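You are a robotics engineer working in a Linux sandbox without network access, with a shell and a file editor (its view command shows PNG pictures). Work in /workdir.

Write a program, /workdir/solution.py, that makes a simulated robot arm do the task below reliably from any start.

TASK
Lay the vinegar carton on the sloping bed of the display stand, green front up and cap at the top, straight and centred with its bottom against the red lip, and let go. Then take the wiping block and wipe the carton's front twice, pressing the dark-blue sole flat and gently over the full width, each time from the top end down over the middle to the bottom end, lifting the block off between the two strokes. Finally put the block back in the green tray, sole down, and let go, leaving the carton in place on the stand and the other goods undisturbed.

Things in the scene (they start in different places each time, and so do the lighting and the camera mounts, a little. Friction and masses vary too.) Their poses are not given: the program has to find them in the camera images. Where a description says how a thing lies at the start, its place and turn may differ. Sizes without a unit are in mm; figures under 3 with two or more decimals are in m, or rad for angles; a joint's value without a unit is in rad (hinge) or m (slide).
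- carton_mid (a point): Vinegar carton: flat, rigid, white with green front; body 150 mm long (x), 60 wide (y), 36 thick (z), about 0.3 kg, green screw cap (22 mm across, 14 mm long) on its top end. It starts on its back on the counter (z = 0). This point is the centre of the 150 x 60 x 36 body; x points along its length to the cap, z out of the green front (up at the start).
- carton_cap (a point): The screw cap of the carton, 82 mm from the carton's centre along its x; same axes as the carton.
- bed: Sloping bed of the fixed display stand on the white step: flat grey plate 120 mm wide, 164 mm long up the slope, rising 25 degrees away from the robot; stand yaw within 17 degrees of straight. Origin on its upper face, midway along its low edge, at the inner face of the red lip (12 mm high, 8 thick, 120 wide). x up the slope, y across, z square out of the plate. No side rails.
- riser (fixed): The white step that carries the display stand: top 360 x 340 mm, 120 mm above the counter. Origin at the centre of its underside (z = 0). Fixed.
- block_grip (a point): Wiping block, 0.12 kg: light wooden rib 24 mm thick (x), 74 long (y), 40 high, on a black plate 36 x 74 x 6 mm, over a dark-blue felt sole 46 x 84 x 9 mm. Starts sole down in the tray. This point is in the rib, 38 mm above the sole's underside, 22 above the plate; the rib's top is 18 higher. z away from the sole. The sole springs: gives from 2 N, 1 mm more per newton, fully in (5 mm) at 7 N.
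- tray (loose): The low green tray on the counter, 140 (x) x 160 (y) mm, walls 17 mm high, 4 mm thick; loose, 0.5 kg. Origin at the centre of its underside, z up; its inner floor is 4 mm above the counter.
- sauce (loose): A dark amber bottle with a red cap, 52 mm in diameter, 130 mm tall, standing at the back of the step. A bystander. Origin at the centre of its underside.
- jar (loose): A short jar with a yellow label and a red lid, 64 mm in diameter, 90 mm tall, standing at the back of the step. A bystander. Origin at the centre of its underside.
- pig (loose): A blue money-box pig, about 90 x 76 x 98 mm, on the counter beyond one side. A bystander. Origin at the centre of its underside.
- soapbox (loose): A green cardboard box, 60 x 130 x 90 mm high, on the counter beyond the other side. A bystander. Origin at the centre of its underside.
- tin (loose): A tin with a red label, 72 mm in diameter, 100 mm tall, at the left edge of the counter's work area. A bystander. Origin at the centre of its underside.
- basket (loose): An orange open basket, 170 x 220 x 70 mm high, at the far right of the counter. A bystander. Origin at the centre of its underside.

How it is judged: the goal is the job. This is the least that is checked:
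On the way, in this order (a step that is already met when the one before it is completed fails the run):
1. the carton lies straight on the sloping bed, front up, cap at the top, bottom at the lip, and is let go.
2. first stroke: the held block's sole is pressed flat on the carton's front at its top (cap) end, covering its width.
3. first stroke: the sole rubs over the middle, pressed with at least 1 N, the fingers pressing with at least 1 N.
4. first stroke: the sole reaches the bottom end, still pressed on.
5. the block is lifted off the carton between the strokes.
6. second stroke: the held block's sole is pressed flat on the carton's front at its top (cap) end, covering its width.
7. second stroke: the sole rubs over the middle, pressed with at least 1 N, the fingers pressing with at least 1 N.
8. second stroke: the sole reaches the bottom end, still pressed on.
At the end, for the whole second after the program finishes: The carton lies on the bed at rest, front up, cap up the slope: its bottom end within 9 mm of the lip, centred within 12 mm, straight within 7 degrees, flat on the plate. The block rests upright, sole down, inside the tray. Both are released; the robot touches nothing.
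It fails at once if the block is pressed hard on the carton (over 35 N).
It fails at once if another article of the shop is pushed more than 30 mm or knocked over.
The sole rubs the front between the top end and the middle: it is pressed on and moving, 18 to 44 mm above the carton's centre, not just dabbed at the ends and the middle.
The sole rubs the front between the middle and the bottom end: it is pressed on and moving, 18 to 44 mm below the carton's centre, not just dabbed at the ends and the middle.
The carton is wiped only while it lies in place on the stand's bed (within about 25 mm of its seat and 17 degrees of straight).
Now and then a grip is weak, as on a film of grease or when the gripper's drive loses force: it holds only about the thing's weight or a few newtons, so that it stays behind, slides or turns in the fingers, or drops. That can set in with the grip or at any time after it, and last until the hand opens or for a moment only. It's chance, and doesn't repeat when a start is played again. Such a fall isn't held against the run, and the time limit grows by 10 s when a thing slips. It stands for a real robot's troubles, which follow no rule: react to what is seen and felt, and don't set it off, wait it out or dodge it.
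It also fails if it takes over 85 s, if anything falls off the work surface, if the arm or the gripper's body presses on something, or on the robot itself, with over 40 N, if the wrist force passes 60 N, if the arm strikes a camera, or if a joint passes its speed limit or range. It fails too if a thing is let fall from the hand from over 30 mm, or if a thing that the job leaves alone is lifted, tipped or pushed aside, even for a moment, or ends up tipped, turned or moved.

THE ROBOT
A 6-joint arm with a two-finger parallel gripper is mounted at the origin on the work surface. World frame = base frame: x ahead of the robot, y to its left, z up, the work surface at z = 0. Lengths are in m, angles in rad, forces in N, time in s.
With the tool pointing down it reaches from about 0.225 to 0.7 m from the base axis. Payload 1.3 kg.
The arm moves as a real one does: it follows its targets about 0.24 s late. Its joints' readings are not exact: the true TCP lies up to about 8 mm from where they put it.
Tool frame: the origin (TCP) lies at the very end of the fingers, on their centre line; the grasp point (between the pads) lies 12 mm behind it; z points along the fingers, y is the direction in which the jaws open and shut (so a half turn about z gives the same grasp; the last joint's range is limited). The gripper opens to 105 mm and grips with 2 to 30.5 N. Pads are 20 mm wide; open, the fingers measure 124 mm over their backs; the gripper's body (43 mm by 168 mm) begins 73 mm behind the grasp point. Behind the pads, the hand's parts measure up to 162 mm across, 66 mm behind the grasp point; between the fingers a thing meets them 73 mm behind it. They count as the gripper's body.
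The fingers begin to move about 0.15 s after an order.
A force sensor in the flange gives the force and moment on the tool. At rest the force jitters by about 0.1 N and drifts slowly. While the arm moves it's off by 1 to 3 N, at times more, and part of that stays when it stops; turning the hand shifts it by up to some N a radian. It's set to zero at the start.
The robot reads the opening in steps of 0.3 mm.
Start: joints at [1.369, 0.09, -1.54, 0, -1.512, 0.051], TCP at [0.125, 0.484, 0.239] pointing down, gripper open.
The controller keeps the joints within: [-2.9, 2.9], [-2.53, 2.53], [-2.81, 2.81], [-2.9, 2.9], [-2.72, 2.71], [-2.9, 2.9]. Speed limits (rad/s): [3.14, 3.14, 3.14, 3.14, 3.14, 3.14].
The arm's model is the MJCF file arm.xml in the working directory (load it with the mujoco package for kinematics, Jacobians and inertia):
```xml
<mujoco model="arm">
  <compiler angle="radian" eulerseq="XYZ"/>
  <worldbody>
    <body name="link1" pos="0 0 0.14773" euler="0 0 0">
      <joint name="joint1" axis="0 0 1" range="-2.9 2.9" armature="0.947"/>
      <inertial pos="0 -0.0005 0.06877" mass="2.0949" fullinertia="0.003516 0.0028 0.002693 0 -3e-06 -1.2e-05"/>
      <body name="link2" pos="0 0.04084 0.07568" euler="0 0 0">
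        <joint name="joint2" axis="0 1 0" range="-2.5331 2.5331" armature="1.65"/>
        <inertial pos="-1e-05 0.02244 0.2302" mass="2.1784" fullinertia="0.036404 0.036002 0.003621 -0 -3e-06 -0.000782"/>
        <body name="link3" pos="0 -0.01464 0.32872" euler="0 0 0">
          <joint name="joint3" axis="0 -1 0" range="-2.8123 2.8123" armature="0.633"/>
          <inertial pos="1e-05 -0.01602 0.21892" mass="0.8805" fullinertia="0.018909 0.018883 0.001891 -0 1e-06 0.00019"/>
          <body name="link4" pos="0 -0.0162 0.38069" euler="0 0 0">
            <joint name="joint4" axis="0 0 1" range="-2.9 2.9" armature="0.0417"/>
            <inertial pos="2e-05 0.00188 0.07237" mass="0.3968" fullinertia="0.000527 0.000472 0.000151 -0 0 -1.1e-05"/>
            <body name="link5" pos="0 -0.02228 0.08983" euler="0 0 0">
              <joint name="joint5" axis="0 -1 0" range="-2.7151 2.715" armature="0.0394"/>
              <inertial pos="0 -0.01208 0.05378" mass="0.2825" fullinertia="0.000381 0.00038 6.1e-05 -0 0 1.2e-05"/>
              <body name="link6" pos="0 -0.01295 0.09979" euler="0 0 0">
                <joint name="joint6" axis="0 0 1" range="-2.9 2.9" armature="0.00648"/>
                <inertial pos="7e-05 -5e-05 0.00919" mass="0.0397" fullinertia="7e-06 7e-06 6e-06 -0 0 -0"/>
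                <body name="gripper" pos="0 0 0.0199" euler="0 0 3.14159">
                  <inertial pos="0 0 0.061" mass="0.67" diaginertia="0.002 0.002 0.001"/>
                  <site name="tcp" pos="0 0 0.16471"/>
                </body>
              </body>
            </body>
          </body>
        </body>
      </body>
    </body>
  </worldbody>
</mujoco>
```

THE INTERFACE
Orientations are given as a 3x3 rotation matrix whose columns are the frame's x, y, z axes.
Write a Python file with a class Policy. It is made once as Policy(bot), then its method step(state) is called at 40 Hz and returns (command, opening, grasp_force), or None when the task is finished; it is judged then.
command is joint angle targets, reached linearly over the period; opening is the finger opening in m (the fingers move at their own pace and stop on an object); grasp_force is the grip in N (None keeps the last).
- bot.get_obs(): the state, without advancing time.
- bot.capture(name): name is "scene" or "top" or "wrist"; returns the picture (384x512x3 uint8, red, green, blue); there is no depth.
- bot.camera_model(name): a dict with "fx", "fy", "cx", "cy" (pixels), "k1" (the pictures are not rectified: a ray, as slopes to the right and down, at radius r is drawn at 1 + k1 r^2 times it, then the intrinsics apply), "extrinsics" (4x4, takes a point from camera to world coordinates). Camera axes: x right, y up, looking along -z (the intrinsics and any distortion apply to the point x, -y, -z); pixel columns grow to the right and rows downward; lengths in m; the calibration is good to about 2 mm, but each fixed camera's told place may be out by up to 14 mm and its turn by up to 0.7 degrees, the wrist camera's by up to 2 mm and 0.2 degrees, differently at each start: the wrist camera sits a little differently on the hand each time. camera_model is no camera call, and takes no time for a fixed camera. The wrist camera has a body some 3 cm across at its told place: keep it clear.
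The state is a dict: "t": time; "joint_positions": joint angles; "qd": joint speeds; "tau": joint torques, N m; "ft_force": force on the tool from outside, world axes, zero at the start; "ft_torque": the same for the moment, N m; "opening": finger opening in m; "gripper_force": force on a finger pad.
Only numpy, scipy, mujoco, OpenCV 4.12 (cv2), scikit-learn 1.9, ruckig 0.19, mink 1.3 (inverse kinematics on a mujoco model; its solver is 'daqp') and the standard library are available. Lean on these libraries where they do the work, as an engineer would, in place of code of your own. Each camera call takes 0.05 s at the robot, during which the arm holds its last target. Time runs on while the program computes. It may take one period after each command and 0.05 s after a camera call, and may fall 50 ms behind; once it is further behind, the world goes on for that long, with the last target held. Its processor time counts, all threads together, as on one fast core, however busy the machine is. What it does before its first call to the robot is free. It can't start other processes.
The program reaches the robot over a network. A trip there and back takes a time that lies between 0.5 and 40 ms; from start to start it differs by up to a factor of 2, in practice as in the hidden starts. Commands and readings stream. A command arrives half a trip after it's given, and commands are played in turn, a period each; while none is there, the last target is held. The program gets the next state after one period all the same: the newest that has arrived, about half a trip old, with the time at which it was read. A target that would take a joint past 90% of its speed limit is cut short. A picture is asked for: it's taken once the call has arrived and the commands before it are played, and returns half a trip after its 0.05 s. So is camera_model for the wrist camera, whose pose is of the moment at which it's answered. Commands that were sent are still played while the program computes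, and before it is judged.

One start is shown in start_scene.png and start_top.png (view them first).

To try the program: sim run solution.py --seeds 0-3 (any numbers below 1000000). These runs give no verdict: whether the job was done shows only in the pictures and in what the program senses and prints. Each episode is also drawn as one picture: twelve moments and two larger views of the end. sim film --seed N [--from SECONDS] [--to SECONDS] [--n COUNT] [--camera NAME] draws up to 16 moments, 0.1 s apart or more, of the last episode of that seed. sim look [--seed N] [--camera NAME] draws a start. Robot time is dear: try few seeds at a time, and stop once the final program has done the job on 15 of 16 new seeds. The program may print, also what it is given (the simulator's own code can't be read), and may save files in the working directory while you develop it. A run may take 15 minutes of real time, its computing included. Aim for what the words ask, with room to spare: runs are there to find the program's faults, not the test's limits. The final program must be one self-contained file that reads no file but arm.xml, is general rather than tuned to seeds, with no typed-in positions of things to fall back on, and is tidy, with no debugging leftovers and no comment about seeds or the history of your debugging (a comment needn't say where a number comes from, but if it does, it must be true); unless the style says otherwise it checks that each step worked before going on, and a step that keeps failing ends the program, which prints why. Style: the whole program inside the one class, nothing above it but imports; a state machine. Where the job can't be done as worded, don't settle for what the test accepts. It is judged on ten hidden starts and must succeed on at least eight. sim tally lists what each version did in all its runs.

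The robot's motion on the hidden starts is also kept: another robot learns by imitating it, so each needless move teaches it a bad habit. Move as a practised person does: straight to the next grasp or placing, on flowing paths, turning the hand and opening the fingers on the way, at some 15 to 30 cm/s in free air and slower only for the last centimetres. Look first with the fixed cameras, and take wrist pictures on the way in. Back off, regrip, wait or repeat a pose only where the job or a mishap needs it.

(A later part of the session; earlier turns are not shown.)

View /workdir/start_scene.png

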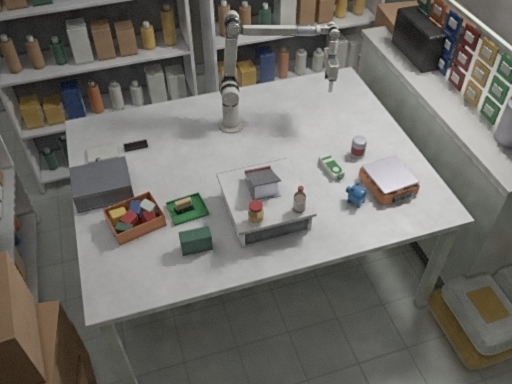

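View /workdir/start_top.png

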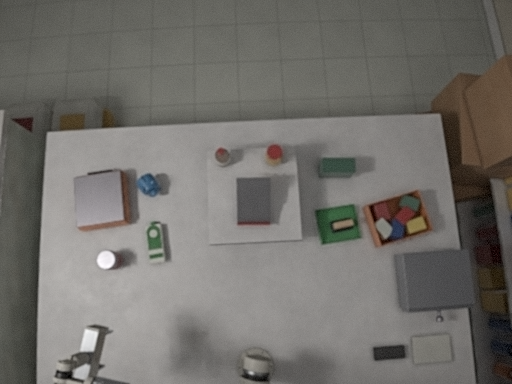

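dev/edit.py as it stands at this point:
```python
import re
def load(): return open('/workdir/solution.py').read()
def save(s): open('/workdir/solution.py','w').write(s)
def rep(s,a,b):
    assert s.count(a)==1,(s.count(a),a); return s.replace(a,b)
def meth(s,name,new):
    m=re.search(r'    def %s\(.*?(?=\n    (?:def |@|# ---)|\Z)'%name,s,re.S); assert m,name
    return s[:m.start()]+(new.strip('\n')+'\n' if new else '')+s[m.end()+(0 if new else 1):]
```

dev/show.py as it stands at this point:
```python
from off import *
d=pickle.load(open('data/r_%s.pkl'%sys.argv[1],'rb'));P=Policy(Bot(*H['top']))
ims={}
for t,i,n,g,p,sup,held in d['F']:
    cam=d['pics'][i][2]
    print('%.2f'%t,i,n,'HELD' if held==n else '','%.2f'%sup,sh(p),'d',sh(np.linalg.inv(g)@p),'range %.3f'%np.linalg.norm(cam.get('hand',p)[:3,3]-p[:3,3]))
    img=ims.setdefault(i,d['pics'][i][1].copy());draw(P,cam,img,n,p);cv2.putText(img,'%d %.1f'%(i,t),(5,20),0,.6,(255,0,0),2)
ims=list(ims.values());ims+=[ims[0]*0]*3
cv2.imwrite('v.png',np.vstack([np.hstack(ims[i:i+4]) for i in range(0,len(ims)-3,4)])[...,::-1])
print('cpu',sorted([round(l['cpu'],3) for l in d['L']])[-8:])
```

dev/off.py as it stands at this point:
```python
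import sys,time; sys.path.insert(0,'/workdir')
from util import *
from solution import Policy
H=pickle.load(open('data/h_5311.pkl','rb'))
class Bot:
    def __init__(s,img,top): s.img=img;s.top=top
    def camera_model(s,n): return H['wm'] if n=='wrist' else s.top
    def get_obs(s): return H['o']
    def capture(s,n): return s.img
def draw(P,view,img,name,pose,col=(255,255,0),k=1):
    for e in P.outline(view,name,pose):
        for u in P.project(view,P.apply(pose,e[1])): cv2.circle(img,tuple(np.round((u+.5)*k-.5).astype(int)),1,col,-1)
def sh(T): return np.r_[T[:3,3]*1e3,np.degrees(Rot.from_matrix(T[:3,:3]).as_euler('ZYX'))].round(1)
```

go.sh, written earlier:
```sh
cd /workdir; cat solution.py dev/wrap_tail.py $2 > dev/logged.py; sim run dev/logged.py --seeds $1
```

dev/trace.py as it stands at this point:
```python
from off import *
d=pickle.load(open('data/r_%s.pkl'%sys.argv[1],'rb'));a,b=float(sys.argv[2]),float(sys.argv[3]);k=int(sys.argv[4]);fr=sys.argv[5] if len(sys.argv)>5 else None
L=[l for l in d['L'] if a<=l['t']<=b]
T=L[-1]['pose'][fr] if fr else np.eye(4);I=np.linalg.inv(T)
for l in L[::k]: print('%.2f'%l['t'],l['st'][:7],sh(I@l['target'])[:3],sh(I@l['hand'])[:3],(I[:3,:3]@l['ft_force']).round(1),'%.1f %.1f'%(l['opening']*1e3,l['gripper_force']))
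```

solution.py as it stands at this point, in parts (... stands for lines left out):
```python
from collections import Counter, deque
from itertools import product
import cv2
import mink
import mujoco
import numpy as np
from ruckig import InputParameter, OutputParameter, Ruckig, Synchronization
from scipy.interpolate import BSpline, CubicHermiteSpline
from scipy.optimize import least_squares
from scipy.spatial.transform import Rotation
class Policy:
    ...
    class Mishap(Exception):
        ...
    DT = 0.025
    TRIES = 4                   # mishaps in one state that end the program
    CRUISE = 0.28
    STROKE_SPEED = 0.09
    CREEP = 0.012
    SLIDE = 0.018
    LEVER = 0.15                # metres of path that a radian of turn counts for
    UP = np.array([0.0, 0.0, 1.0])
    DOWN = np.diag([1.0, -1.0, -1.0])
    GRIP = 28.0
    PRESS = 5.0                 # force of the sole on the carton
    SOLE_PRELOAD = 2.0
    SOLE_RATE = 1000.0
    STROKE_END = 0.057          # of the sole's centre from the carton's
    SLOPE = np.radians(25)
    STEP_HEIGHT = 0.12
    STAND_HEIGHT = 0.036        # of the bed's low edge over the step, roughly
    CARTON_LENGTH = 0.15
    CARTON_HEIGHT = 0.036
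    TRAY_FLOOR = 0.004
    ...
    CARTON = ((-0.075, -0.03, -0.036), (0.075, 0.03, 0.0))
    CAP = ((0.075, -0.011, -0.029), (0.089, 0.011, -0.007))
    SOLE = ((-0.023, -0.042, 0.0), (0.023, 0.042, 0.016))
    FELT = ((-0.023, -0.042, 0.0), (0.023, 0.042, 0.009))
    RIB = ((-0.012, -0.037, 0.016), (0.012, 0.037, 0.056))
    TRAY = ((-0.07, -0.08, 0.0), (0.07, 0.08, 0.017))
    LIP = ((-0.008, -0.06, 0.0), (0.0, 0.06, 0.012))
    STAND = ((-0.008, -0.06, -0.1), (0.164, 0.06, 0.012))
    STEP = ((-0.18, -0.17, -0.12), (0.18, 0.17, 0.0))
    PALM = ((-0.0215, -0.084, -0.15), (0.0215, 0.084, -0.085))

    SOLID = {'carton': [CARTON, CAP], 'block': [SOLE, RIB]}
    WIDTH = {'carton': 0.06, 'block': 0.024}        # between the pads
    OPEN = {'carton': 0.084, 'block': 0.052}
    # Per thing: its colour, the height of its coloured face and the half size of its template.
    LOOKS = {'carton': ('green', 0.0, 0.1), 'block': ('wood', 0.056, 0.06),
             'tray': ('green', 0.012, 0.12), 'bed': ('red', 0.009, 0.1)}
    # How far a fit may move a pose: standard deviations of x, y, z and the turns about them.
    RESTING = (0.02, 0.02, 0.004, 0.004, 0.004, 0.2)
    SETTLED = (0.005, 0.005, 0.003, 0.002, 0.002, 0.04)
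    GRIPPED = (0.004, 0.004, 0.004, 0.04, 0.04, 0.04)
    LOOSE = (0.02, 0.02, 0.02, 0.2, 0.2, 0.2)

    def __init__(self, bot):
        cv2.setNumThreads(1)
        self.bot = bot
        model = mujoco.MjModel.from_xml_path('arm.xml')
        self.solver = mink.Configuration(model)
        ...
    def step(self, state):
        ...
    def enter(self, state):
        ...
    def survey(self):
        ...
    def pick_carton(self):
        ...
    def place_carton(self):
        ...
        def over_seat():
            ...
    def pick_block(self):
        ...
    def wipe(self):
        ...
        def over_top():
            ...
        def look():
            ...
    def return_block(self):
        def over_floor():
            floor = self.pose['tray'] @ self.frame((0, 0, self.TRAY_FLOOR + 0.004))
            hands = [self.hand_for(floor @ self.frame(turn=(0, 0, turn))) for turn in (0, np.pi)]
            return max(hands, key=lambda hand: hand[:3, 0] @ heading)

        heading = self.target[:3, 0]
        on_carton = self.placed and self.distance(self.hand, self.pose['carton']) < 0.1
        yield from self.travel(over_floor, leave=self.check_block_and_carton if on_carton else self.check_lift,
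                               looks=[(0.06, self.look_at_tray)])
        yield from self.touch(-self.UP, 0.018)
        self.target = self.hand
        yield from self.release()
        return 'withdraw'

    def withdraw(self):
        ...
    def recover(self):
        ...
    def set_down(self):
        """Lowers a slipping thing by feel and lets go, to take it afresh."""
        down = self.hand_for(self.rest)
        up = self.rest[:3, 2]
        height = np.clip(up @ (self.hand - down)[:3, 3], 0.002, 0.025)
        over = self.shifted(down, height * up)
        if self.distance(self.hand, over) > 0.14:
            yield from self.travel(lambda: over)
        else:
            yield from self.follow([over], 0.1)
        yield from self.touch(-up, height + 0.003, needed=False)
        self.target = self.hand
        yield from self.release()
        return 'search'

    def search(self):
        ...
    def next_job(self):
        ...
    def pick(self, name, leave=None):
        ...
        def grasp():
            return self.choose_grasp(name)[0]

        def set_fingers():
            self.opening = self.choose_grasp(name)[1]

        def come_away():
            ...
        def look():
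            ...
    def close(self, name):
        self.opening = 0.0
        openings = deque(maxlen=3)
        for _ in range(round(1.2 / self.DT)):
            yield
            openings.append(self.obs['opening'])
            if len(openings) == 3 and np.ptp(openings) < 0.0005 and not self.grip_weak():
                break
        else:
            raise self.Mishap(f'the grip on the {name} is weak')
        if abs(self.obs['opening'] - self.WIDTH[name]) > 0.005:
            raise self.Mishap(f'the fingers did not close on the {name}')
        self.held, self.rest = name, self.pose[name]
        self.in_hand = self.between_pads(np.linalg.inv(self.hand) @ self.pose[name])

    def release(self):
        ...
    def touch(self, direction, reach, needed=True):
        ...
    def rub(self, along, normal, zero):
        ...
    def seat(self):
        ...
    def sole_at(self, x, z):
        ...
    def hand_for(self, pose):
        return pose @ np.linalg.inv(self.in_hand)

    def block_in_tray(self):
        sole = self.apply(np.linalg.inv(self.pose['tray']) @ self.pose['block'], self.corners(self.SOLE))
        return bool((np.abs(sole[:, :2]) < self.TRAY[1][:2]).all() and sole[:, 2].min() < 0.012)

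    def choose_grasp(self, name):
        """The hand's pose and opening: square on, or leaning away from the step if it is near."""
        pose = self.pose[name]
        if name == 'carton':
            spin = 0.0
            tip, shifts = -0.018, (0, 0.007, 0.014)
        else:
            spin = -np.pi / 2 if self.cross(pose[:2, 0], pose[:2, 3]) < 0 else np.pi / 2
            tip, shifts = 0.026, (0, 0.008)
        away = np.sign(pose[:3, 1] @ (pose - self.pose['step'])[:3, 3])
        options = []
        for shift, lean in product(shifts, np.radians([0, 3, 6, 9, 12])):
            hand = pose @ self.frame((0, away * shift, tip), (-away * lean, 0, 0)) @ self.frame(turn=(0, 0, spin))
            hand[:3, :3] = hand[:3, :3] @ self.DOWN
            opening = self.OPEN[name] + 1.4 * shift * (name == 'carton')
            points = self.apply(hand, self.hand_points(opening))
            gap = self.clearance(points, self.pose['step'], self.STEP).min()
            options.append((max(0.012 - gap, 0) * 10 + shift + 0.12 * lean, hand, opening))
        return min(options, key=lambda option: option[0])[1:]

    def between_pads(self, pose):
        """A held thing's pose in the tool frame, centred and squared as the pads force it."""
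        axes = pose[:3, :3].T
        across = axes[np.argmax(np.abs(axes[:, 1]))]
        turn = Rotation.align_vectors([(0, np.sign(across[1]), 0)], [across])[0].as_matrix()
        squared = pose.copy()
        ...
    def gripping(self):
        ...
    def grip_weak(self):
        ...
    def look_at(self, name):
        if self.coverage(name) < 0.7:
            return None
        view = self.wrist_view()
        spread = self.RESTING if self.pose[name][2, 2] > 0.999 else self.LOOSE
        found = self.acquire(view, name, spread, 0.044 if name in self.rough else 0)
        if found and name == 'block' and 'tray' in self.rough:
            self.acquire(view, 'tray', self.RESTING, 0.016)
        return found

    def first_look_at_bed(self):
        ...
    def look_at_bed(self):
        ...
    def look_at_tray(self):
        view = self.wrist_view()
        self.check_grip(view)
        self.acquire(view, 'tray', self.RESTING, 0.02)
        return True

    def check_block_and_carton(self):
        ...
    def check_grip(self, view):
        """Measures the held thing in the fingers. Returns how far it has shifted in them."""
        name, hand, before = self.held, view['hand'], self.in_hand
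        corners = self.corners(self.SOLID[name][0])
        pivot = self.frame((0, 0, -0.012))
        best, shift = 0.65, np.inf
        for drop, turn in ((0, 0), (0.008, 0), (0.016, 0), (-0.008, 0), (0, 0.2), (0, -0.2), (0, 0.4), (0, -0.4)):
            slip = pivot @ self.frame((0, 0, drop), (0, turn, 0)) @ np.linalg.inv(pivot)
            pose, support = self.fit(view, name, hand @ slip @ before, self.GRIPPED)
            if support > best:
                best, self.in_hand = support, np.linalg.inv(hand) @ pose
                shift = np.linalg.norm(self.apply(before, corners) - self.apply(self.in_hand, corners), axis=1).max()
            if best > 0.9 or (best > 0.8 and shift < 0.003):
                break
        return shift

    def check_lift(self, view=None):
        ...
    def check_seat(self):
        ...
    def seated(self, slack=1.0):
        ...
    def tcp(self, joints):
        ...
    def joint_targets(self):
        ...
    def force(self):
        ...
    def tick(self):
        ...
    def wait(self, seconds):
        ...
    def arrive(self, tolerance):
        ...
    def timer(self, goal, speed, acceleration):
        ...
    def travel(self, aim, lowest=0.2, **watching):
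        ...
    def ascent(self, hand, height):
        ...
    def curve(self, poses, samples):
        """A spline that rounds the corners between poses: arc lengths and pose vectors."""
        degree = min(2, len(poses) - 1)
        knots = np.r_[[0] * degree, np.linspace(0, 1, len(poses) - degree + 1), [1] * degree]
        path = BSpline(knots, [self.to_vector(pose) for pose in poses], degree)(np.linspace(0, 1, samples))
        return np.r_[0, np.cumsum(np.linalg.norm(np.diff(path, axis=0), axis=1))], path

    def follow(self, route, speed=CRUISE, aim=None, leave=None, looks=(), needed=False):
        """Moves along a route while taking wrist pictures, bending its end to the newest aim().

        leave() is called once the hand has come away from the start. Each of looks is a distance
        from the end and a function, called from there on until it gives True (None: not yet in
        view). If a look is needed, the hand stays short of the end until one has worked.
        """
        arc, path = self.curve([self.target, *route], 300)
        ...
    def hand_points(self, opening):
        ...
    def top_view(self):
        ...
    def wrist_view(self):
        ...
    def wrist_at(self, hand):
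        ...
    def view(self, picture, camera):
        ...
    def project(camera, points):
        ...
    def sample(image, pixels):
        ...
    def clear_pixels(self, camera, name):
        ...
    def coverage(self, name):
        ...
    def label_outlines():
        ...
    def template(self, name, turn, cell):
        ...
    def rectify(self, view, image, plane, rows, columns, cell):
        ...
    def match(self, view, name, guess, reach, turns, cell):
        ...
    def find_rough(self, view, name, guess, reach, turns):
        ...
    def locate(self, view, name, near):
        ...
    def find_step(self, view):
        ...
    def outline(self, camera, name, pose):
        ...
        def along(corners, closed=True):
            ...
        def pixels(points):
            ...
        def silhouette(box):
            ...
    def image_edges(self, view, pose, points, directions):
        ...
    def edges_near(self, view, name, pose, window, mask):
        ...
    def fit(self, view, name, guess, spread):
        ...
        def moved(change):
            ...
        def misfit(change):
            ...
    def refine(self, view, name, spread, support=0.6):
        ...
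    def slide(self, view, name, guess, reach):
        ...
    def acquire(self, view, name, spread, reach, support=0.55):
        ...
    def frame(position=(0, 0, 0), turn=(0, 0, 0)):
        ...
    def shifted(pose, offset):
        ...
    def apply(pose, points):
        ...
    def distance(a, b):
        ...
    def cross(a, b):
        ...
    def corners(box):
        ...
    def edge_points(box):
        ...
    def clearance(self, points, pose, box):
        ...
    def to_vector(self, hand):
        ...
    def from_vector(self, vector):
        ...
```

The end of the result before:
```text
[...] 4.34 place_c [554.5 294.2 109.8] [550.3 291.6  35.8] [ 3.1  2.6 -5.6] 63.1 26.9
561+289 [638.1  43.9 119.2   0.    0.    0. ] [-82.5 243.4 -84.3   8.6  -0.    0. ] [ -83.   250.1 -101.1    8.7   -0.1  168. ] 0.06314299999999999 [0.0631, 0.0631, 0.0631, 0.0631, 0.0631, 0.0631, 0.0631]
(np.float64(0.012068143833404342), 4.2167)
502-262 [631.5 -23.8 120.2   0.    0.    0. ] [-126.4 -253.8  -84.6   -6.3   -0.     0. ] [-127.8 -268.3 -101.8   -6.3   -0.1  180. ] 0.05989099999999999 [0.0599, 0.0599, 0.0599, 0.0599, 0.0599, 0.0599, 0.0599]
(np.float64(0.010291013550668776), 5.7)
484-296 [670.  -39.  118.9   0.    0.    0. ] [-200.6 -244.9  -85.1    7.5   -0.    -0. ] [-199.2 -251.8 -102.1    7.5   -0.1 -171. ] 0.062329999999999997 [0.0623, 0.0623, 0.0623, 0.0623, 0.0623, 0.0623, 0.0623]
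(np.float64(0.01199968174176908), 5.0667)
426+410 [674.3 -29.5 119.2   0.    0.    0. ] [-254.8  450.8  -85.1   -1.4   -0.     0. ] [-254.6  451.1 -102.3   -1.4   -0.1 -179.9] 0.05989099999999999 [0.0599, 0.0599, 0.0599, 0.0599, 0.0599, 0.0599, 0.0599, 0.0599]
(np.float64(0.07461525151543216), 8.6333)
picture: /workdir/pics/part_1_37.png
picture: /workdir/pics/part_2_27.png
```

```bash
cd /workdir; sim film --seed 37 --from 23.8 --to 24.9 --n 12 --camera wrist
```

View /workdir/pics/part_3_37.png

View /workdir/pics/part_2_27.png

```text
picture: /workdir/pics/part_3_37.png
```

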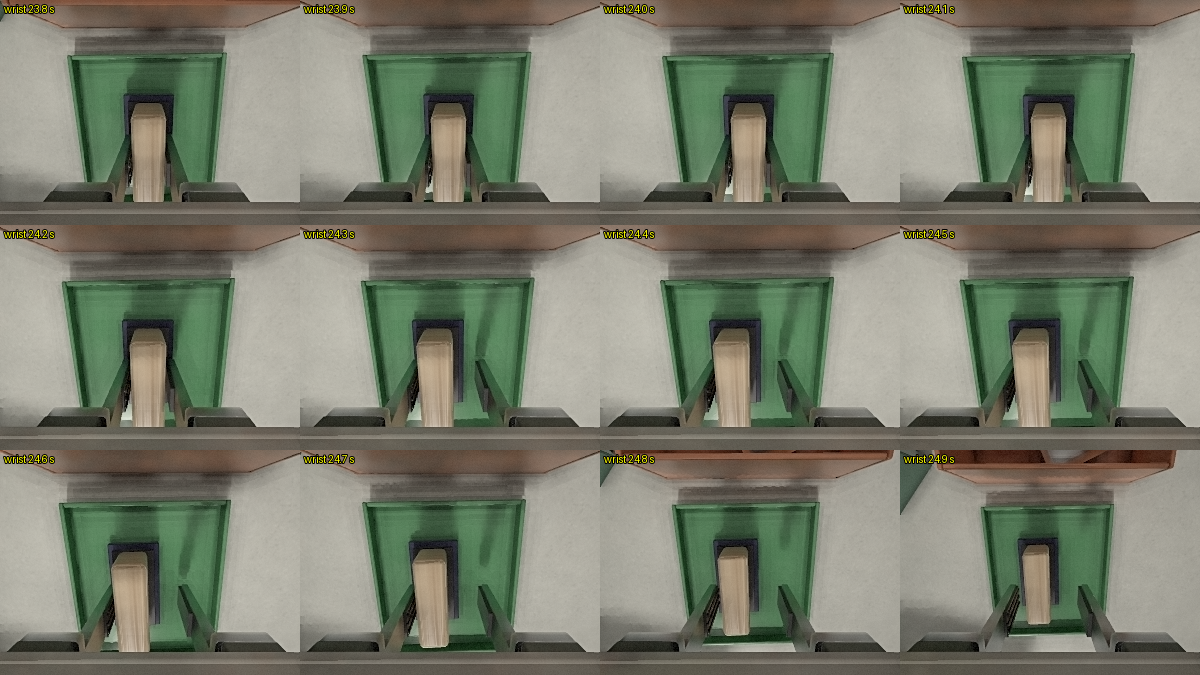

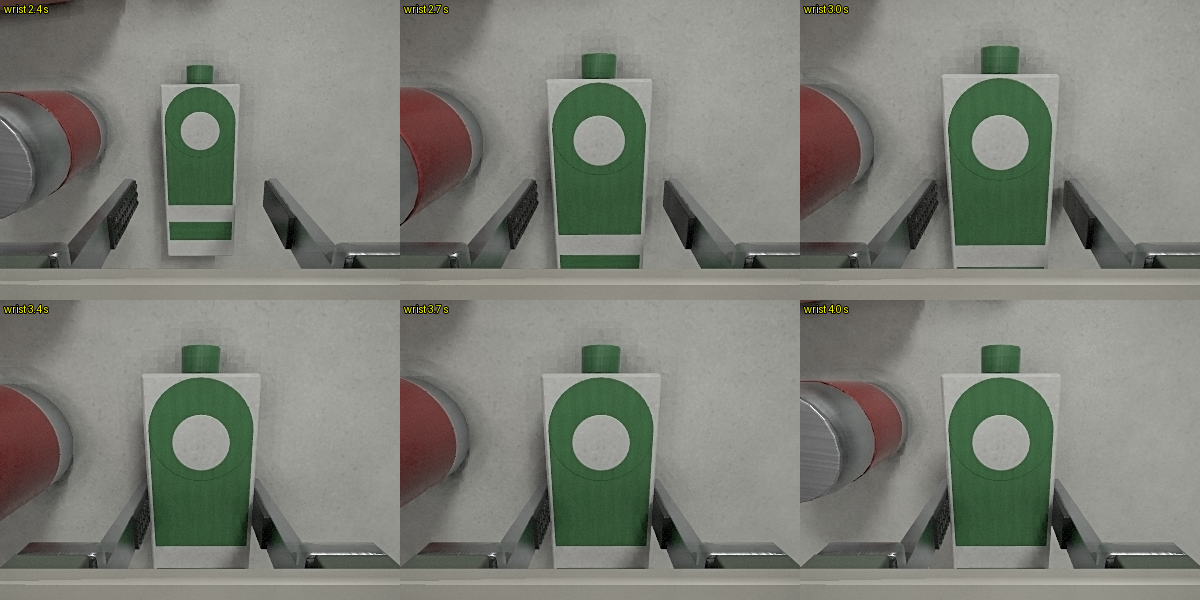

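```bash
cd /workdir; cat > dev/e4.py <<'E'
from edit import *
s=load()
s=meth(s,'between_pads','')
s=rep(s,"        self.in_hand = self.between_pads(np.linalg.inv(self.hand) @ self.pose[name])\n","        self.in_hand = np.linalg.inv(self.hand) @ self.pose[name]\n        self.in_hand[1, 3] = 0.0        # the fingers have centred it\n")
s=rep(s,"    GRIPPED = (0.004, 0.004, 0.004, 0.04, 0.04, 0.04)\n","    LEVEL = (0.02, 0.02, 0.0002, 0.001, 0.001, 0.2)\n    GRIPPED = {'carton': (0.006, 0.006, 0.006, 0.15, 0.15, 0.15),\n               'block': (0.004, 0.004, 0.004, 0.04, 0.04, 0.04)}\n")
s=rep(s,"self.GRIPPED)","self.GRIPPED[name])")
s=meth(s,'choose_grasp','''
    def choose_grasp(self, name):
        """The hand's pose and opening: square on, or offset and leaning away from the step if it is near.

        The carton is taken by its upper part, which keeps the palm above the goods on the counter.
        """
        pose = self.pose[name]
        if name == 'carton':
            spin, tip, shifts = 0.0, -0.013, (0, 0.007, 0.014)
        else:
            spin, tip, shifts = np.copysign(np.pi / 2, self.cross(pose[:2, 0], pose[:2, 3])), 0.028, (0, 0.008)
        away = np.sign(pose[:3, 1] @ (pose - self.pose['step'])[:3, 3])
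        options = []
        for shift, lean in product(shifts, np.radians([0, 3, 6, 9, 12])):
            hand = (pose @ self.frame((0, away * shift, tip - 0.02 * lean), (-away * lean, 0, 0))
                    @ self.frame(turn=(0, 0, spin)) @ self.frame(turn=(np.pi, 0, 0)))
            opening = self.OPEN[name] + (1.5 * shift if name == 'carton' else 0)
            gap = self.clearance(self.apply(hand, self.hand_points(opening)), self.pose['step'], self.STEP).min()
            options.append((10 * max(0.011 - gap, 0) + shift + 0.2 * lean, hand, opening))
        return min(options, key=lambda option: option[0])[1:]
''')
s=rep(s,"'carton': 0.084,","'carton': 0.082,")
s=rep(s,"""        if found and name == 'block' and 'tray' in self.rough:
            self.acquire(view, 'tray', self.RESTING, 0.016)
""","""        if found and name == 'block' and self.block_in_tray():
            self.pose['tray'][2, 3] = self.pose['block'][2, 3] - self.TRAY_FLOOR
            if 'tray' in self.rough:
                self.acquire(view, 'tray', self.LEVEL, 0.016)
""")
s=rep(s,"self.acquire(view, 'tray', self.RESTING, 0.02)","self.acquire(view, 'tray', self.LEVEL, 0.02)")
s=rep(s,"""        yield from self.touch(-self.UP, 0.018)
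        self.target = self.hand
""","""        yield from self.touch(-self.UP, 0.018)
        self.target = self.shifted(self.hand, 0.0015 * self.UP)
""")
s=rep(s,"""needed=False)
        self.target = self.hand
""","""needed=False)
        self.target = self.shifted(self.hand, 0.001 * up)
""")
s=rep(s,"sole[:, 2].min() < 0.012","sole[:, 2].min() < 0.014")
save(s)
E
python dev/e4.py; bash dev/go.sh 37,100-106 | grep -v drawn
```

```text
seed 37: ran (31.6 s, 0.07 s of it while the program computed)
  peaks (forces smoothed over 0.04 s; joint_speed as a share of its limit): {'wrist_N': 9.73, 'joint_speed': 0.23}
  printed:
    16.1 s, wipe: the block gives way in the fingers
    Done after 30.3 s.
    log 561+289 [(0.0, 'survey'), (0.2, 'pick_carton'), (3.9, 'place_carton'), (8.7, 'pick_block'), (12.2, 'wipe'), (16.1, 'recover'), (16.1, 'set_down'), (18.0, 'search'), (18.1, 'pick_block'), (18.8, 'wipe'), (22.2, 'wipe'), (25.9, 'return_block'), (29.3, 'withdraw'), (30.3, 'end')]
seed 100: ran (26.18 s, 0.07 s of it while the program computed)
  peaks (forces smoothed over 0.04 s; joint_speed as a share of its limit): {'wrist_N': 7.45, 'joint_speed': 0.2}
  printed:
    Done after 24.9 s.
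    log 534+302 [(0.0, 'survey'), (0.2, 'pick_carton'), (3.6, 'place_carton'), (8.1, 'pick_block'), (11.7, 'wipe'), (16.8, 'wipe'), (20.6, 'return_block'), (23.9, 'withdraw'), (24.9, 'end')]
seed 101: ran (28.21 s, 0.08 s of it while the program computed)
  peaks (forces smoothed over 0.04 s; joint_speed as a share of its limit): {'wrist_N': 8.6, 'joint_speed': 0.28}
  printed:
    Done after 26.9 s.
    log 492-355 [(0.0, 'survey'), (0.2, 'pick_carton'), (5.3, 'place_carton'), (10.1, 'pick_block'), (13.6, 'wipe'), (18.8, 'wipe'), (22.6, 'return_block'), (25.9, 'withdraw'), (26.9, 'end')]
seed 102: ran (28.29 s, 0.08 s of it while the program computed)
  peaks (forces smoothed over 0.04 s; joint_speed as a share of its limit): {'wrist_N': 9.83, 'joint_speed': 0.28}
  printed:
    Done after 27.0 s.
    log 552-330 [(0.0, 'survey'), (0.2, 'pick_carton'), (5.4, 'place_carton'), (10.5, 'pick_block'), (13.9, 'wipe'), (19.0, 'wipe'), (22.8, 'return_block'), (26.0, 'withdraw'), (27.0, 'end')]
seed 103: ran (27.7 s, 0.07 s of it while the program computed)
  peaks (forces smoothed over 0.04 s; joint_speed as a share of its limit): {'wrist_N': 8.92, 'joint_speed': 0.36}
  printed:
    Done after 26.4 s.
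    log 525-235 [(0.0, 'survey'), (0.2, 'pick_carton'), (5.0, 'place_carton'), (9.9, 'pick_block'), (13.3, 'wipe'), (18.4, 'wipe'), (22.2, 'return_block'), (25.4, 'withdraw'), (26.4, 'end')]
seed 104: ran (28.61 s, 0.16 s of it while the program computed)
  peaks (forces smoothed over 0.04 s; joint_speed as a share of its limit): {'wrist_N': 8.8, 'joint_speed': 0.33}
  printed:
    Done after 27.3 s.
    log 472-341 [(0.0, 'survey'), (0.2, 'pick_carton'), (5.3, 'place_carton'), (10.1, 'pick_block'), (13.6, 'wipe'), (19.0, 'wipe'), (22.7, 'return_block'), (26.3, 'withdraw'), (27.3, 'end')]
seed 105: ran (26.07 s, 0.08 s of it while the program computed)
  peaks (forces smoothed over 0.04 s; joint_speed as a share of its limit): {'wrist_N': 8.67, 'joint_speed': 0.36}
  printed:
    Done after 24.8 s.
    log 554+296 [(0.0, 'survey'), (0.2, 'pick_carton'), (3.8, 'place_carton'), (8.2, 'pick_block'), (11.7, 'wipe'), (16.8, 'wipe'), (20.6, 'return_block'), (23.8, 'withdraw'), (24.8, 'end')]
seed 106: ran (28.09 s, 0.08 s of it while the program computed)
  peaks (forces smoothed over 0.04 s; joint_speed as a share of its limit): {'wrist_N': 8.56, 'joint_speed': 0.27}
  printed:
    Done after 26.8 s.
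    log 499-323 [(0.0, 'survey'), (0.2, 'pick_carton'), (5.2, 'place_carton'), (10.0, 'pick_block'), (13.5, 'wipe'), (18.7, 'wipe'), (22.4, 'return_block'), (25.8, 'withdraw'), (26.8, 'end')]
8 run
```

```bash
cd /workdir; python dev/trace.py 561+289 14.6 19.8 3 carton;  python dev/show.py 561+289 | sed -n 10,40p; cat > dev/sum.py <<'E'
from off import *
P=Policy(Bot(*H['top']))
for k in sys.argv[1:]:
    d=pickle.load(open('data/r_%s.pkl'%k,'rb'));L=d['L']
    seat=[]
    last={}
    for t,i,n,g,p,sup,held in d['F']:
        if n in('bed','carton') and held!='carton': 
            last.setdefault(i,{})[n]=p
    for i,v in last.items():
        if len(v)==2: seat.append(sh(np.linalg.inv(v['bed']@P.frame((.075,0,.036)))@v['carton'])[:4].tolist())
    sup={}
    for t,i,n,g,p,s,held in d['F']: key=n+('H' if held==n else ''); sup.setdefault(key,{}); sup[key][i]=max(s,sup[key].get(i,0))
    g=min(P.clearance(P.apply(x['hand'],P.hand_points(x['opening'])),x['pose']['step'],P.STEP).min() for x in L)
    # strokes
    S=[];cur=None
    for j,l in enumerate(L):
        if l['held']=='block':
            b=np.linalg.inv(l['pose']['carton'])@l['hand']@l['ih'];f=l['pose']['carton'][:3,2]@l['ft_force']
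            on=b[2,3]<0.0002 and abs(b[1,3])<.03 and abs(b[0,3])<.08
            if on:
                if cur is None: cur=[];S.append(cur);z=np.median([l['pose']['carton'][:3,2]@x['ft_force'] for x in L[j-16:j-6]])
                cur.append((b[0,3]*1e3,b[1,3]*1e3,f-z,np.degrees(np.arccos(b[2,2]))))
            else: cur=None
    print(k,'seat',seat,'stepgap %.0f'%(g*1e3),{n:round(min(v.values()),2) for n,v in sup.items()})
    for c in S:
        c=np.array(c);m=np.abs(c[:,0])<52
        if m.any():print('    x %.0f..%.0f y %.1f F %.1f..%.1f tilt %.1f'%(c[:,0].max(),c[:,0].min(),np.abs(c[:,1]).max(),c[m,2].min(),c[:,2].max(),c[:,3].max()))
    print('    block',sh(np.linalg.inv(L[-1]['pose']['tray'])@L[-1]['pose']['block']))
E
python dev/sum.py 561+289 534+302 492-355 552-330 525-235 472-341 554+296 499-323
```

```text
14.61 wipe [53.6 -3.8 82.6] [ 26.6 -33.7 100. ] [ 3.6 -2.  -1.6] 23.8 28.0
14.68 wipe [55.2 -2.7 67.8] [ 36.8 -21.7  98.3] [ 4.1 -1.4 -1.9] 23.8 28.0
14.76 wipe [56.3 -2.  55.9] [ 44.5 -14.1  95.9] [ 4.6 -1.8 -1.1] 23.8 28.0
14.83 wipe [56.3 -2.  47. ] [49.8 -9.5 88.9] [ 4.7 -1.9 -1.7] 23.8 28.0
14.91 wipe [56.2 -2.  40.7] [53.7 -6.8 78.8] [ 4.1 -1.8 -0.8] 23.8 28.0
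14.98 wipe [56.2 -2.1 36.9] [56.2 -5.1 68.2] [ 5.  -2.  -1.6] 23.8 28.0
15.06 wipe [56.2 -2.1 35.5] [56.6 -4.  57.8] [ 4.6 -1.4 -2.1] 23.8 28.0
15.13 wipe [56.2 -2.1 34.6] [56.2 -3.2 49.2] [ 4.4 -1.9 -1.5] 23.8 28.0
15.21 wipe [56.2 -2.1 33.7] [56.  -2.8 43.3] [ 4.4 -2.7 -2.2] 23.8 28.0
15.28 wipe [56.2 -2.1 32.8] [56.1 -2.6 39.7] [ 3.9 -1.9 -2. ] 23.8 28.0
15.36 wipe [56.2 -2.1 31.9] [56.3 -2.4 37.4] [ 4.  -1.9 -2.1] 23.8 28.0
15.43 wipe [56.2 -2.1 31. ] [56.4 -2.3 35.8] [ 4.3 -1.6 -2. ] 23.8 28.0
15.51 wipe [56.2 -2.1 30.1] [56.4 -2.3 34.4] [ 4.4 -2.4 -2.3] 23.8 28.0
15.58 wipe [56.2 -2.1 29.2] [56.4 -2.2 33.3] [ 4.6 -2.  -2.2] 23.8 28.0
15.66 wipe [56.2 -2.1 28.3] [56.3 -2.2 32.1] [ 4.6 -1.4 -1.8] 23.8 28.0
15.73 wipe [56.2 -2.1 27.4] [56.3 -2.1 31.1] [ 5.2 -1.6 -2. ] 23.8 28.0
15.81 wipe [56.2 -2.1 26.5] [56.3 -2.1 30.1] [ 4.4 -1.8 -1. ] 23.8 28.0
15.88 wipe [56.2 -2.1 27.2] [56.4 -2.1 29.7] [ 3.  -1.8  0.6] 23.8 28.0
15.96 wipe [56.2 -2.1 27.2] [56.7 -2.2 29.2] [ 3.6 -1.3  1.5] 23.8 28.0
16.03 wipe [56.  -2.1 27.2] [56.8 -2.2 28.7] [ 3.4 -0.8  1.8] 23.8 28.0
16.11 wipe [54.5 -2.1 27.1] [56.9 -2.3 28.4] [ 4.1 -1.8  0.6] 23.8 16.1
16.18 set_dow [53.9 -2.1 27.1] [56.9 -2.3 27.9] [ 5.6 -1.8  0.4] 23.8 12.2
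16.26 set_dow [50.3 -2.1 27.5] [56.6 -2.3 27.5] [ 5.6 -1.7  0.5] 23.8 12.1
16.33 set_dow [43.5 -2.1 28.4] [55.5 -2.2 26.5] [ 5.8 -2.   1.1] 23.8 12.1
16.41 set_dow [36.1 -2.1 29.2] [53.6 -1.9 24.9] [ 6.5 -2.3  1.5] 23.8 28.0
16.48 set_dow [28.7 -2.1 30.1] [50.7 -1.3 24.9] [ 6.4 -1.9  0.6] 23.8 28.0
16.56 set_dow [21.2 -2.1 31. ] [45.8 -0.7 25.7] [ 6.2 -2.1  0.3] 23.8 28.0
16.63 set_dow [13.8 -2.1 31.9] [38.9 -0.6 26.2] [ 5.1 -2.1 -1.8] 23.8 28.0
16.71 set_dow [ 6.7 -2.1 32.7] [31.3 -0.8 26.5] [ 5.3 -2.3 -2.6] 23.8 28.0
16.78 set_dow [ 1.8 -2.1 33.3] [24.  -0.9 27.2] [ 5.5 -1.5 -1.8] 23.8 28.0
16.86 set_dow [-0.5 -2.1 33.6] [16.9 -1.  28.2] [ 5.2 -2.1 -1.9] 23.8 28.0
16.93 set_dow [-0.8 -2.1 33. ] [10.4 -1.  29.1] [ 4.4 -2.3 -2.2] 23.8 28.0
17.01 set_dow [-0.8 -2.1 32.1] [ 5.6 -1.2 30.4] [ 5.  -2.  -2.6] 23.8 28.0
17.08 set_dow [-0.8 -2.1 31.2] [ 2.8 -1.5 31.6] [ 4.7 -2.2 -2.5] 23.8 28.0
17.16 set_dow [-0.8 -2.1 30.3] [ 1.3 -1.7 32.1] [ 4.8 -1.5 -2.3] 23.8 28.0
17.23 set_dow [-0.8 -2.1 29.4] [ 0.4 -1.9 32. ] [ 4.5 -1.5 -2.3] 23.8 28.0
17.31 set_dow [-0.8 -2.1 28.5] [-0.1 -2.  31.4] [ 4.7 -2.  -1.9] 23.8 28.0
17.38 set_dow [-0.8 -2.1 28.5] [-0.3 -2.  30.9] [ 4.5 -1.7 -2.5] 23.8 28.0
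17.46 set_dow [-0.8 -2.1 28.5] [-0.4 -2.1 30.5] [ 4.8 -2.2 -2.3] 23.8 28.0
17.53 set_dow [-0.8 -2.1 28.5] [-0.3 -2.1 30.3] [ 4.8 -1.9 -2.4] 23.8 28.0
17.61 set_dow [-0.8 -2.1 28.5] [-0.2 -2.1 30.1] [ 4.5 -1.8 -2.4] 23.8 28.0
17.68 set_dow [-0.8 -2.1 28.5] [-0.2 -2.2 30. ] [ 4.9 -1.8 -2.6] 23.8 28.0
17.76 set_dow [-0.2 -2.2 31. ] [-0.2 -2.2 30. ] [ 4.8 -1.9 -2.1] 23.8 28.0
17.83 set_dow [-0.2 -2.2 31. ] [-0.2 -2.2 30. ] [ 4.4 -2.1 -2.4] 23.8 28.0
17.91 set_dow [-0.2 -2.2 31. ] [-0.2 -2.2 30. ] [ 4.6 -1.6 -2.5] 23.8 28.0
17.98 set_dow [-0.2 -2.2 31. ] [-0.2 -2.2 30. ] [ 5.7 -1.9 -2. ] 31.7 0.0
18.14 pick_bl [-0.7 -2.  30.9] [-0.2 -2.2 30. ] [ 4.9 -2.2 -1. ] 50.9 0.1
18.22 pick_bl [-3.1 -1.3 30.6] [-0.3 -2.1 30. ] [ 5.3 -1.9 -1. ] 51.8 0.1
18.29 pick_bl [-5.4 -0.6 30.3] [-0.3 -2.1 30. ] [ 5.6 -2.  -0.9] 52.0 0.0
18.37 pick_bl [-6.  -0.4 30.3] [-1.2 -2.2 30.1] [ 5.4 -1.9 -1.3] 52.0 0.0
18.44 pick_bl [-6.  -0.4 30.3] [-2.9 -2.8 30.1] [ 4.9 -1.4 -1.2] 52.0 0.0
18.52 pick_bl [-6.  -0.4 30.3] [-4.4 -2.4 30.1] [ 5.  -1.4 -1.2] 52.0 0.0
18.59 pick_bl [-6.  -0.4 30.3] [-5.7 -1.9 30.2] [ 3.2 -2.4  0.7] 48.2 0.7
18.67 pick_bl [-6.  -0.4 30.3] [-6.1 -1.4 30.2] [ 4.  -2.3 -0.5] 34.4 0.5
18.74 pick_bl [-6.  -0.4 30.3] [-5.9 -1.  30.2] [ 5.4 -2.2 -1.1] 23.8 28.0
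18.82 wipe [-6.  -0.4 30.8] [-5.9 -0.8 30.2] [ 4.6 -2.3 -1.2] 23.8 28.0
18.89 wipe [-5.9 -0.4 34.4] [-5.9 -0.7 30.2] [ 4.8 -2.3 -1.2] 23.8 28.0
18.97 wipe [-4.9 -0.4 41.9] [-6.  -0.5 30.3] [ 5.2 -2.3 -2.2] 23.8 28.0
19.04 wipe [-0.9 -0.4 52.6] [-6.  -0.4 30.8] [ 5.2 -2.  -2.6] 23.8 28.0
19.12 wipe [10.  -0.4 61.8] [-7.   0.2 32.8] [ 4.6 -1.9 -2.9] 23.8 28.0
19.19 wipe [24.7 -0.5 64.1] [-7.7  1.  36.9] [ 3.7 -1.4 -3.5] 23.8 28.0
19.27 wipe [39.  -0.5 61.8] [-3.3  1.  44.7] [ 3.1 -0.6 -3.1] 23.8 28.0
19.34 wipe [49.4 -0.6 55.2] [ 6.8 -0.  55.3] [ 3.5 -1.1 -0.4] 23.8 28.0
19.50 wipe [53.5 -1.1 46.4] [31.2 -0.8 63.5] [ 4.3 -1.6 -2.8] 23.8 28.0
19.57 wipe [55.  -1.3 39. ] [38.7 -0.9 62.5] [ 4.3 -1.7 -2.3] 23.8 28.0
19.65 wipe [55.5 -1.3 34.1] [44.7 -1.  59.2] [ 4.1 -1.2 -1.6] 23.8 28.0
19.73 wipe [55.5 -1.3 31.7] [48.6 -1.1 53.1] [ 3.6 -1.3 -1.9] 23.8 28.0
19.80 wipe [55.5 -1.3 30.9] [51.1 -1.1 46. ] [ 4.8 -2.2 -1.9] 23.8 28.0
10.56 7 block  0.99 [ 464.5 -320.1    0.1   12.2    0.    -0. ] d [-0.7 -0.8 -2.4 -2.8  0.  -0. ] range 0.247
10.56 7 tray  0.98 [ 477.2 -325.8   -0.5   16.3   -0.    -0. ] d [ 1.1 -1.8  3.3 -1.7 -0.  -0. ] range 0.249
11.17 8 block  1.00 [ 466.1 -319.8    3.5   12.    -0.    -0. ] d [ 1.6 -0.1  3.3 -0.2 -0.1  0. ] range 0.144
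12.90 9 block HELD 0.87 [ 464.3 -316.4   34.8   12.7   -0.2   -0.3] d [ 1.2  1.3 -1.4  0.6 -0.6 -0.7] range 0.030
14.58 10 block HELD 0.90 [583.3 -34.7 284.8  15.8 -21.6   0.1] d [ 0.   0.1 -0.1  0.3 -0.3 -0.1] range 0.030
14.58 10 bed  0.96 [537.9  -2.1 155.3  15.9 -25.2   0. ] d [ 2.1 -1.3 -0.7 -0.1 -0.  -0. ] range 0.166
14.58 10 carton  1.00 [588.9  15.7 216.1  15.9 -25.7   0.2] d [ 3.   2.1 -1.7 -0.1 -0.  -0. ] range 0.113
18.09 11 block  0.82 [583.3  13.6 214.3  14.5 -25.5   0.6] d [ 1.1  1.3 -1.2 -1.3  0.3 -0.2] range 0.029
19.43 12 block HELD 0.83 [588.1  16.4 249.4  14.7 -26.1   0.9] d [ 1.6  0.9  0.6 -0.2 -0.3  0.4] range 0.027
22.86 13 block HELD 0.83 [547.    2.8 223.7  17.  -25.9   0.2] d [-0.4  0.1  0.5  1.1 -0.3  0.5] range 0.027
26.57 14 block HELD 0.83 [520.8  -4.8 216.2  16.  -24.6   0.2] d [-0.1 -0.2  0.2  0.   0.1 -0.2] range 0.027
26.57 14 bed  0.91 [537.2  -3.7 156.8  16.5 -25.2   0. ] d [-0.4 -1.3  1.8  0.5 -0.   0.3] range 0.088
26.57 14 carton  1.00 [590.4  14.5 218.2  16.1 -25.7   0.2] d [ 2.  -1.5 -0.8  0.1 -0.   0.1] range 0.087
28.02 15 block HELD 0.89 [ 477.8 -315.7  124.8   16.5   -1.    -1.3] d [-0.1 -0.7 -0.7  0.3 -0.  -1.2] range 0.027
28.02 15 tray  1.00 [ 475.1 -324.8   -0.6   16.4   -0.    -0. ] d [ 0.1  0.9 -0.1  0.1 -0.  -0. ] range 0.153
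30.28 16 block  1.00 [ 476.8 -325.9    4.3   15.5   -0.2   -0.1] d [ 0.7 -0.8 -0.5 -0.9 -0.1  0. ] range 0.109
cpu [0.023, 0.025, 0.028, 0.028, 0.03, 0.031, 0.033, 0.121]
561+289 seat [[-1.3, -0.3, -3.0, -0.0], [-0.4, 3.1, -3.9, -0.0], [2.0, 2.3, -4.3, -0.4]] stepgap 8 {'carton': np.float64(1.0), 'cartonH': np.float64(1.0), 'bed': np.float64(0.91), 'block': np.float64(0.82), 'tray': np.float64(0.98), 'blockH': np.float64(0.83)}
    x 58..6 y 1.5 F -0.7..4.0 tilt 0.4
    x 1..1 y 0.1 F -0.3..0.2 tilt 0.1
    x 58..-58 y 1.1 F 4.5..6.4 tilt 0.3
    x 58..-58 y 1.3 F 3.5..6.1 tilt 0.3
    block [ 1.3 -1.5  5.  -0.9 -0.1 -0.1]
534+302 seat [[-1.5, -0.6, -3.3, -0.2], [-1.2, 2.6, -3.9, -0.1], [1.1, 0.6, -4.6, 0.1]] stepgap 50 {'carton': np.float64(0.72), 'cartonH': np.float64(1.0), 'bed': np.float64(0.66), 'block': np.float64(0.73), 'tray': np.float64(0.85), 'blockH': np.float64(0.93)}
    x 58..-57 y 0.5 F 5.0..6.9 tilt 0.2
    x 58..-57 y 2.2 F 4.1..6.4 tilt 0.3
    block [ 0.7 -1.6  8.7 -1.3 -0.1 -0. ]
492-355 seat [[-1.3, 0.7, -3.4, 0.0], [-0.8, -1.5, -3.6, 0.3], [1.6, -0.5, -4.3, -0.3]] stepgap 77 {'carton': np.float64(1.0), 'cartonH': np.float64(1.0), 'bed': np.float64(0.89), 'block': np.float64(0.95), 'tray': np.float64(0.92), 'blockH': np.float64(0.82)}
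    x 59..-58 y 0.5 F 4.9..6.5 tilt 0.3
    x 58..-58 y 0.9 F 3.1..5.7 tilt 0.3
    block [ 1.2  0.5  7.2  0.6 -0.2  0.1]
552-330 seat [[-1.3, 0.5, -3.2, -0.0], [-0.7, -1.3, -2.1, -0.2], [1.6, -0.9, -4.1, -0.2]] stepgap 69 {'carton': np.float64(1.0), 'cartonH': np.float64(0.98), 'bed': np.float64(0.89), 'block': np.float64(0.99), 'tray': np.float64(0.62), 'blockH': np.float64(0.85)}
    x 58..-57 y 0.5 F 4.1..6.4 tilt 0.2
    x 58..-58 y 1.4 F 3.8..5.5 tilt 0.3
    block [ 0.8  1.1  4.7  0.2 -0.2  0. ]
525-235 seat [[-1.3, 1.0, -3.3, -0.0], [-0.4, -0.9, -4.4, -0.2], [2.4, -1.9, -5.1, 0.6]] stepgap 9 {'carton': np.float64(1.0), 'cartonH': np.float64(1.0), 'bed': np.float64(0.8), 'block': np.float64(0.96), 'tray': np.float64(0.96), 'blockH': np.float64(0.81)}
    x 58..-58 y 1.6 F 4.8..6.5 tilt 0.2
    x 58..-58 y 0.9 F 4.2..6.1 tilt 0.3
    block [ 1.9  1.5  5.   0.8 -0.2  0. ]
472-341 seat [[-1.4, 0.8, -3.6, -0.1], [-1.2, -1.4, -2.9, -0.0], [1.0, -0.6, -5.1, -0.4]] stepgap 62 {'carton': np.float64(1.0), 'cartonH': np.float64(1.0), 'bed': np.float64(0.9), 'block': np.float64(0.97), 'tray': np.float64(0.93), 'blockH': np.float64(0.84)}
    x 58..-57 y 0.9 F 4.5..6.5 tilt 0.2
    x 58..-58 y 1.0 F 4.2..5.7 tilt 0.3
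    block [-0.1 -1.4  7.2 -1.2  0.1 -0.1]
554+296 seat [[-0.9, -1.1, -2.2, -0.1], [-0.3, 2.0, -1.9, -0.5], [1.8, 0.1, -3.3, 0.2]] stepgap 29 {'carton': np.float64(1.0), 'cartonH': np.float64(1.0), 'bed': np.float64(0.92), 'block': np.float64(0.94), 'tray': np.float64(0.89), 'blockH': np.float64(0.89)}
    x 58..-60 y 1.7 F 3.6..5.6 tilt 0.7
    x 58..-58 y 0.8 F 4.0..5.8 tilt 0.2
    block [-1.   1.   6.4  0.   0.2  0. ]
499-323 seat [[-1.3, 0.5, -3.4, -0.1], [-0.5, -2.3, -4.0, -0.4], [2.7, -2.4, -5.7, 0.5]] stepgap 10 {'carton': np.float64(1.0), 'cartonH': np.float64(1.0), 'bed': np.float64(0.75), 'block': np.float64(0.89), 'tray': np.float64(0.77), 'blockH': np.float64(0.83)}
    x 58..-57 y 2.7 F 4.5..6.2 tilt 0.2
    x 58..-58 y 1.5 F 4.1..5.7 tilt 0.4
    block [-0.5 -1.2  4.3  0.   0.1 -0.1]
```

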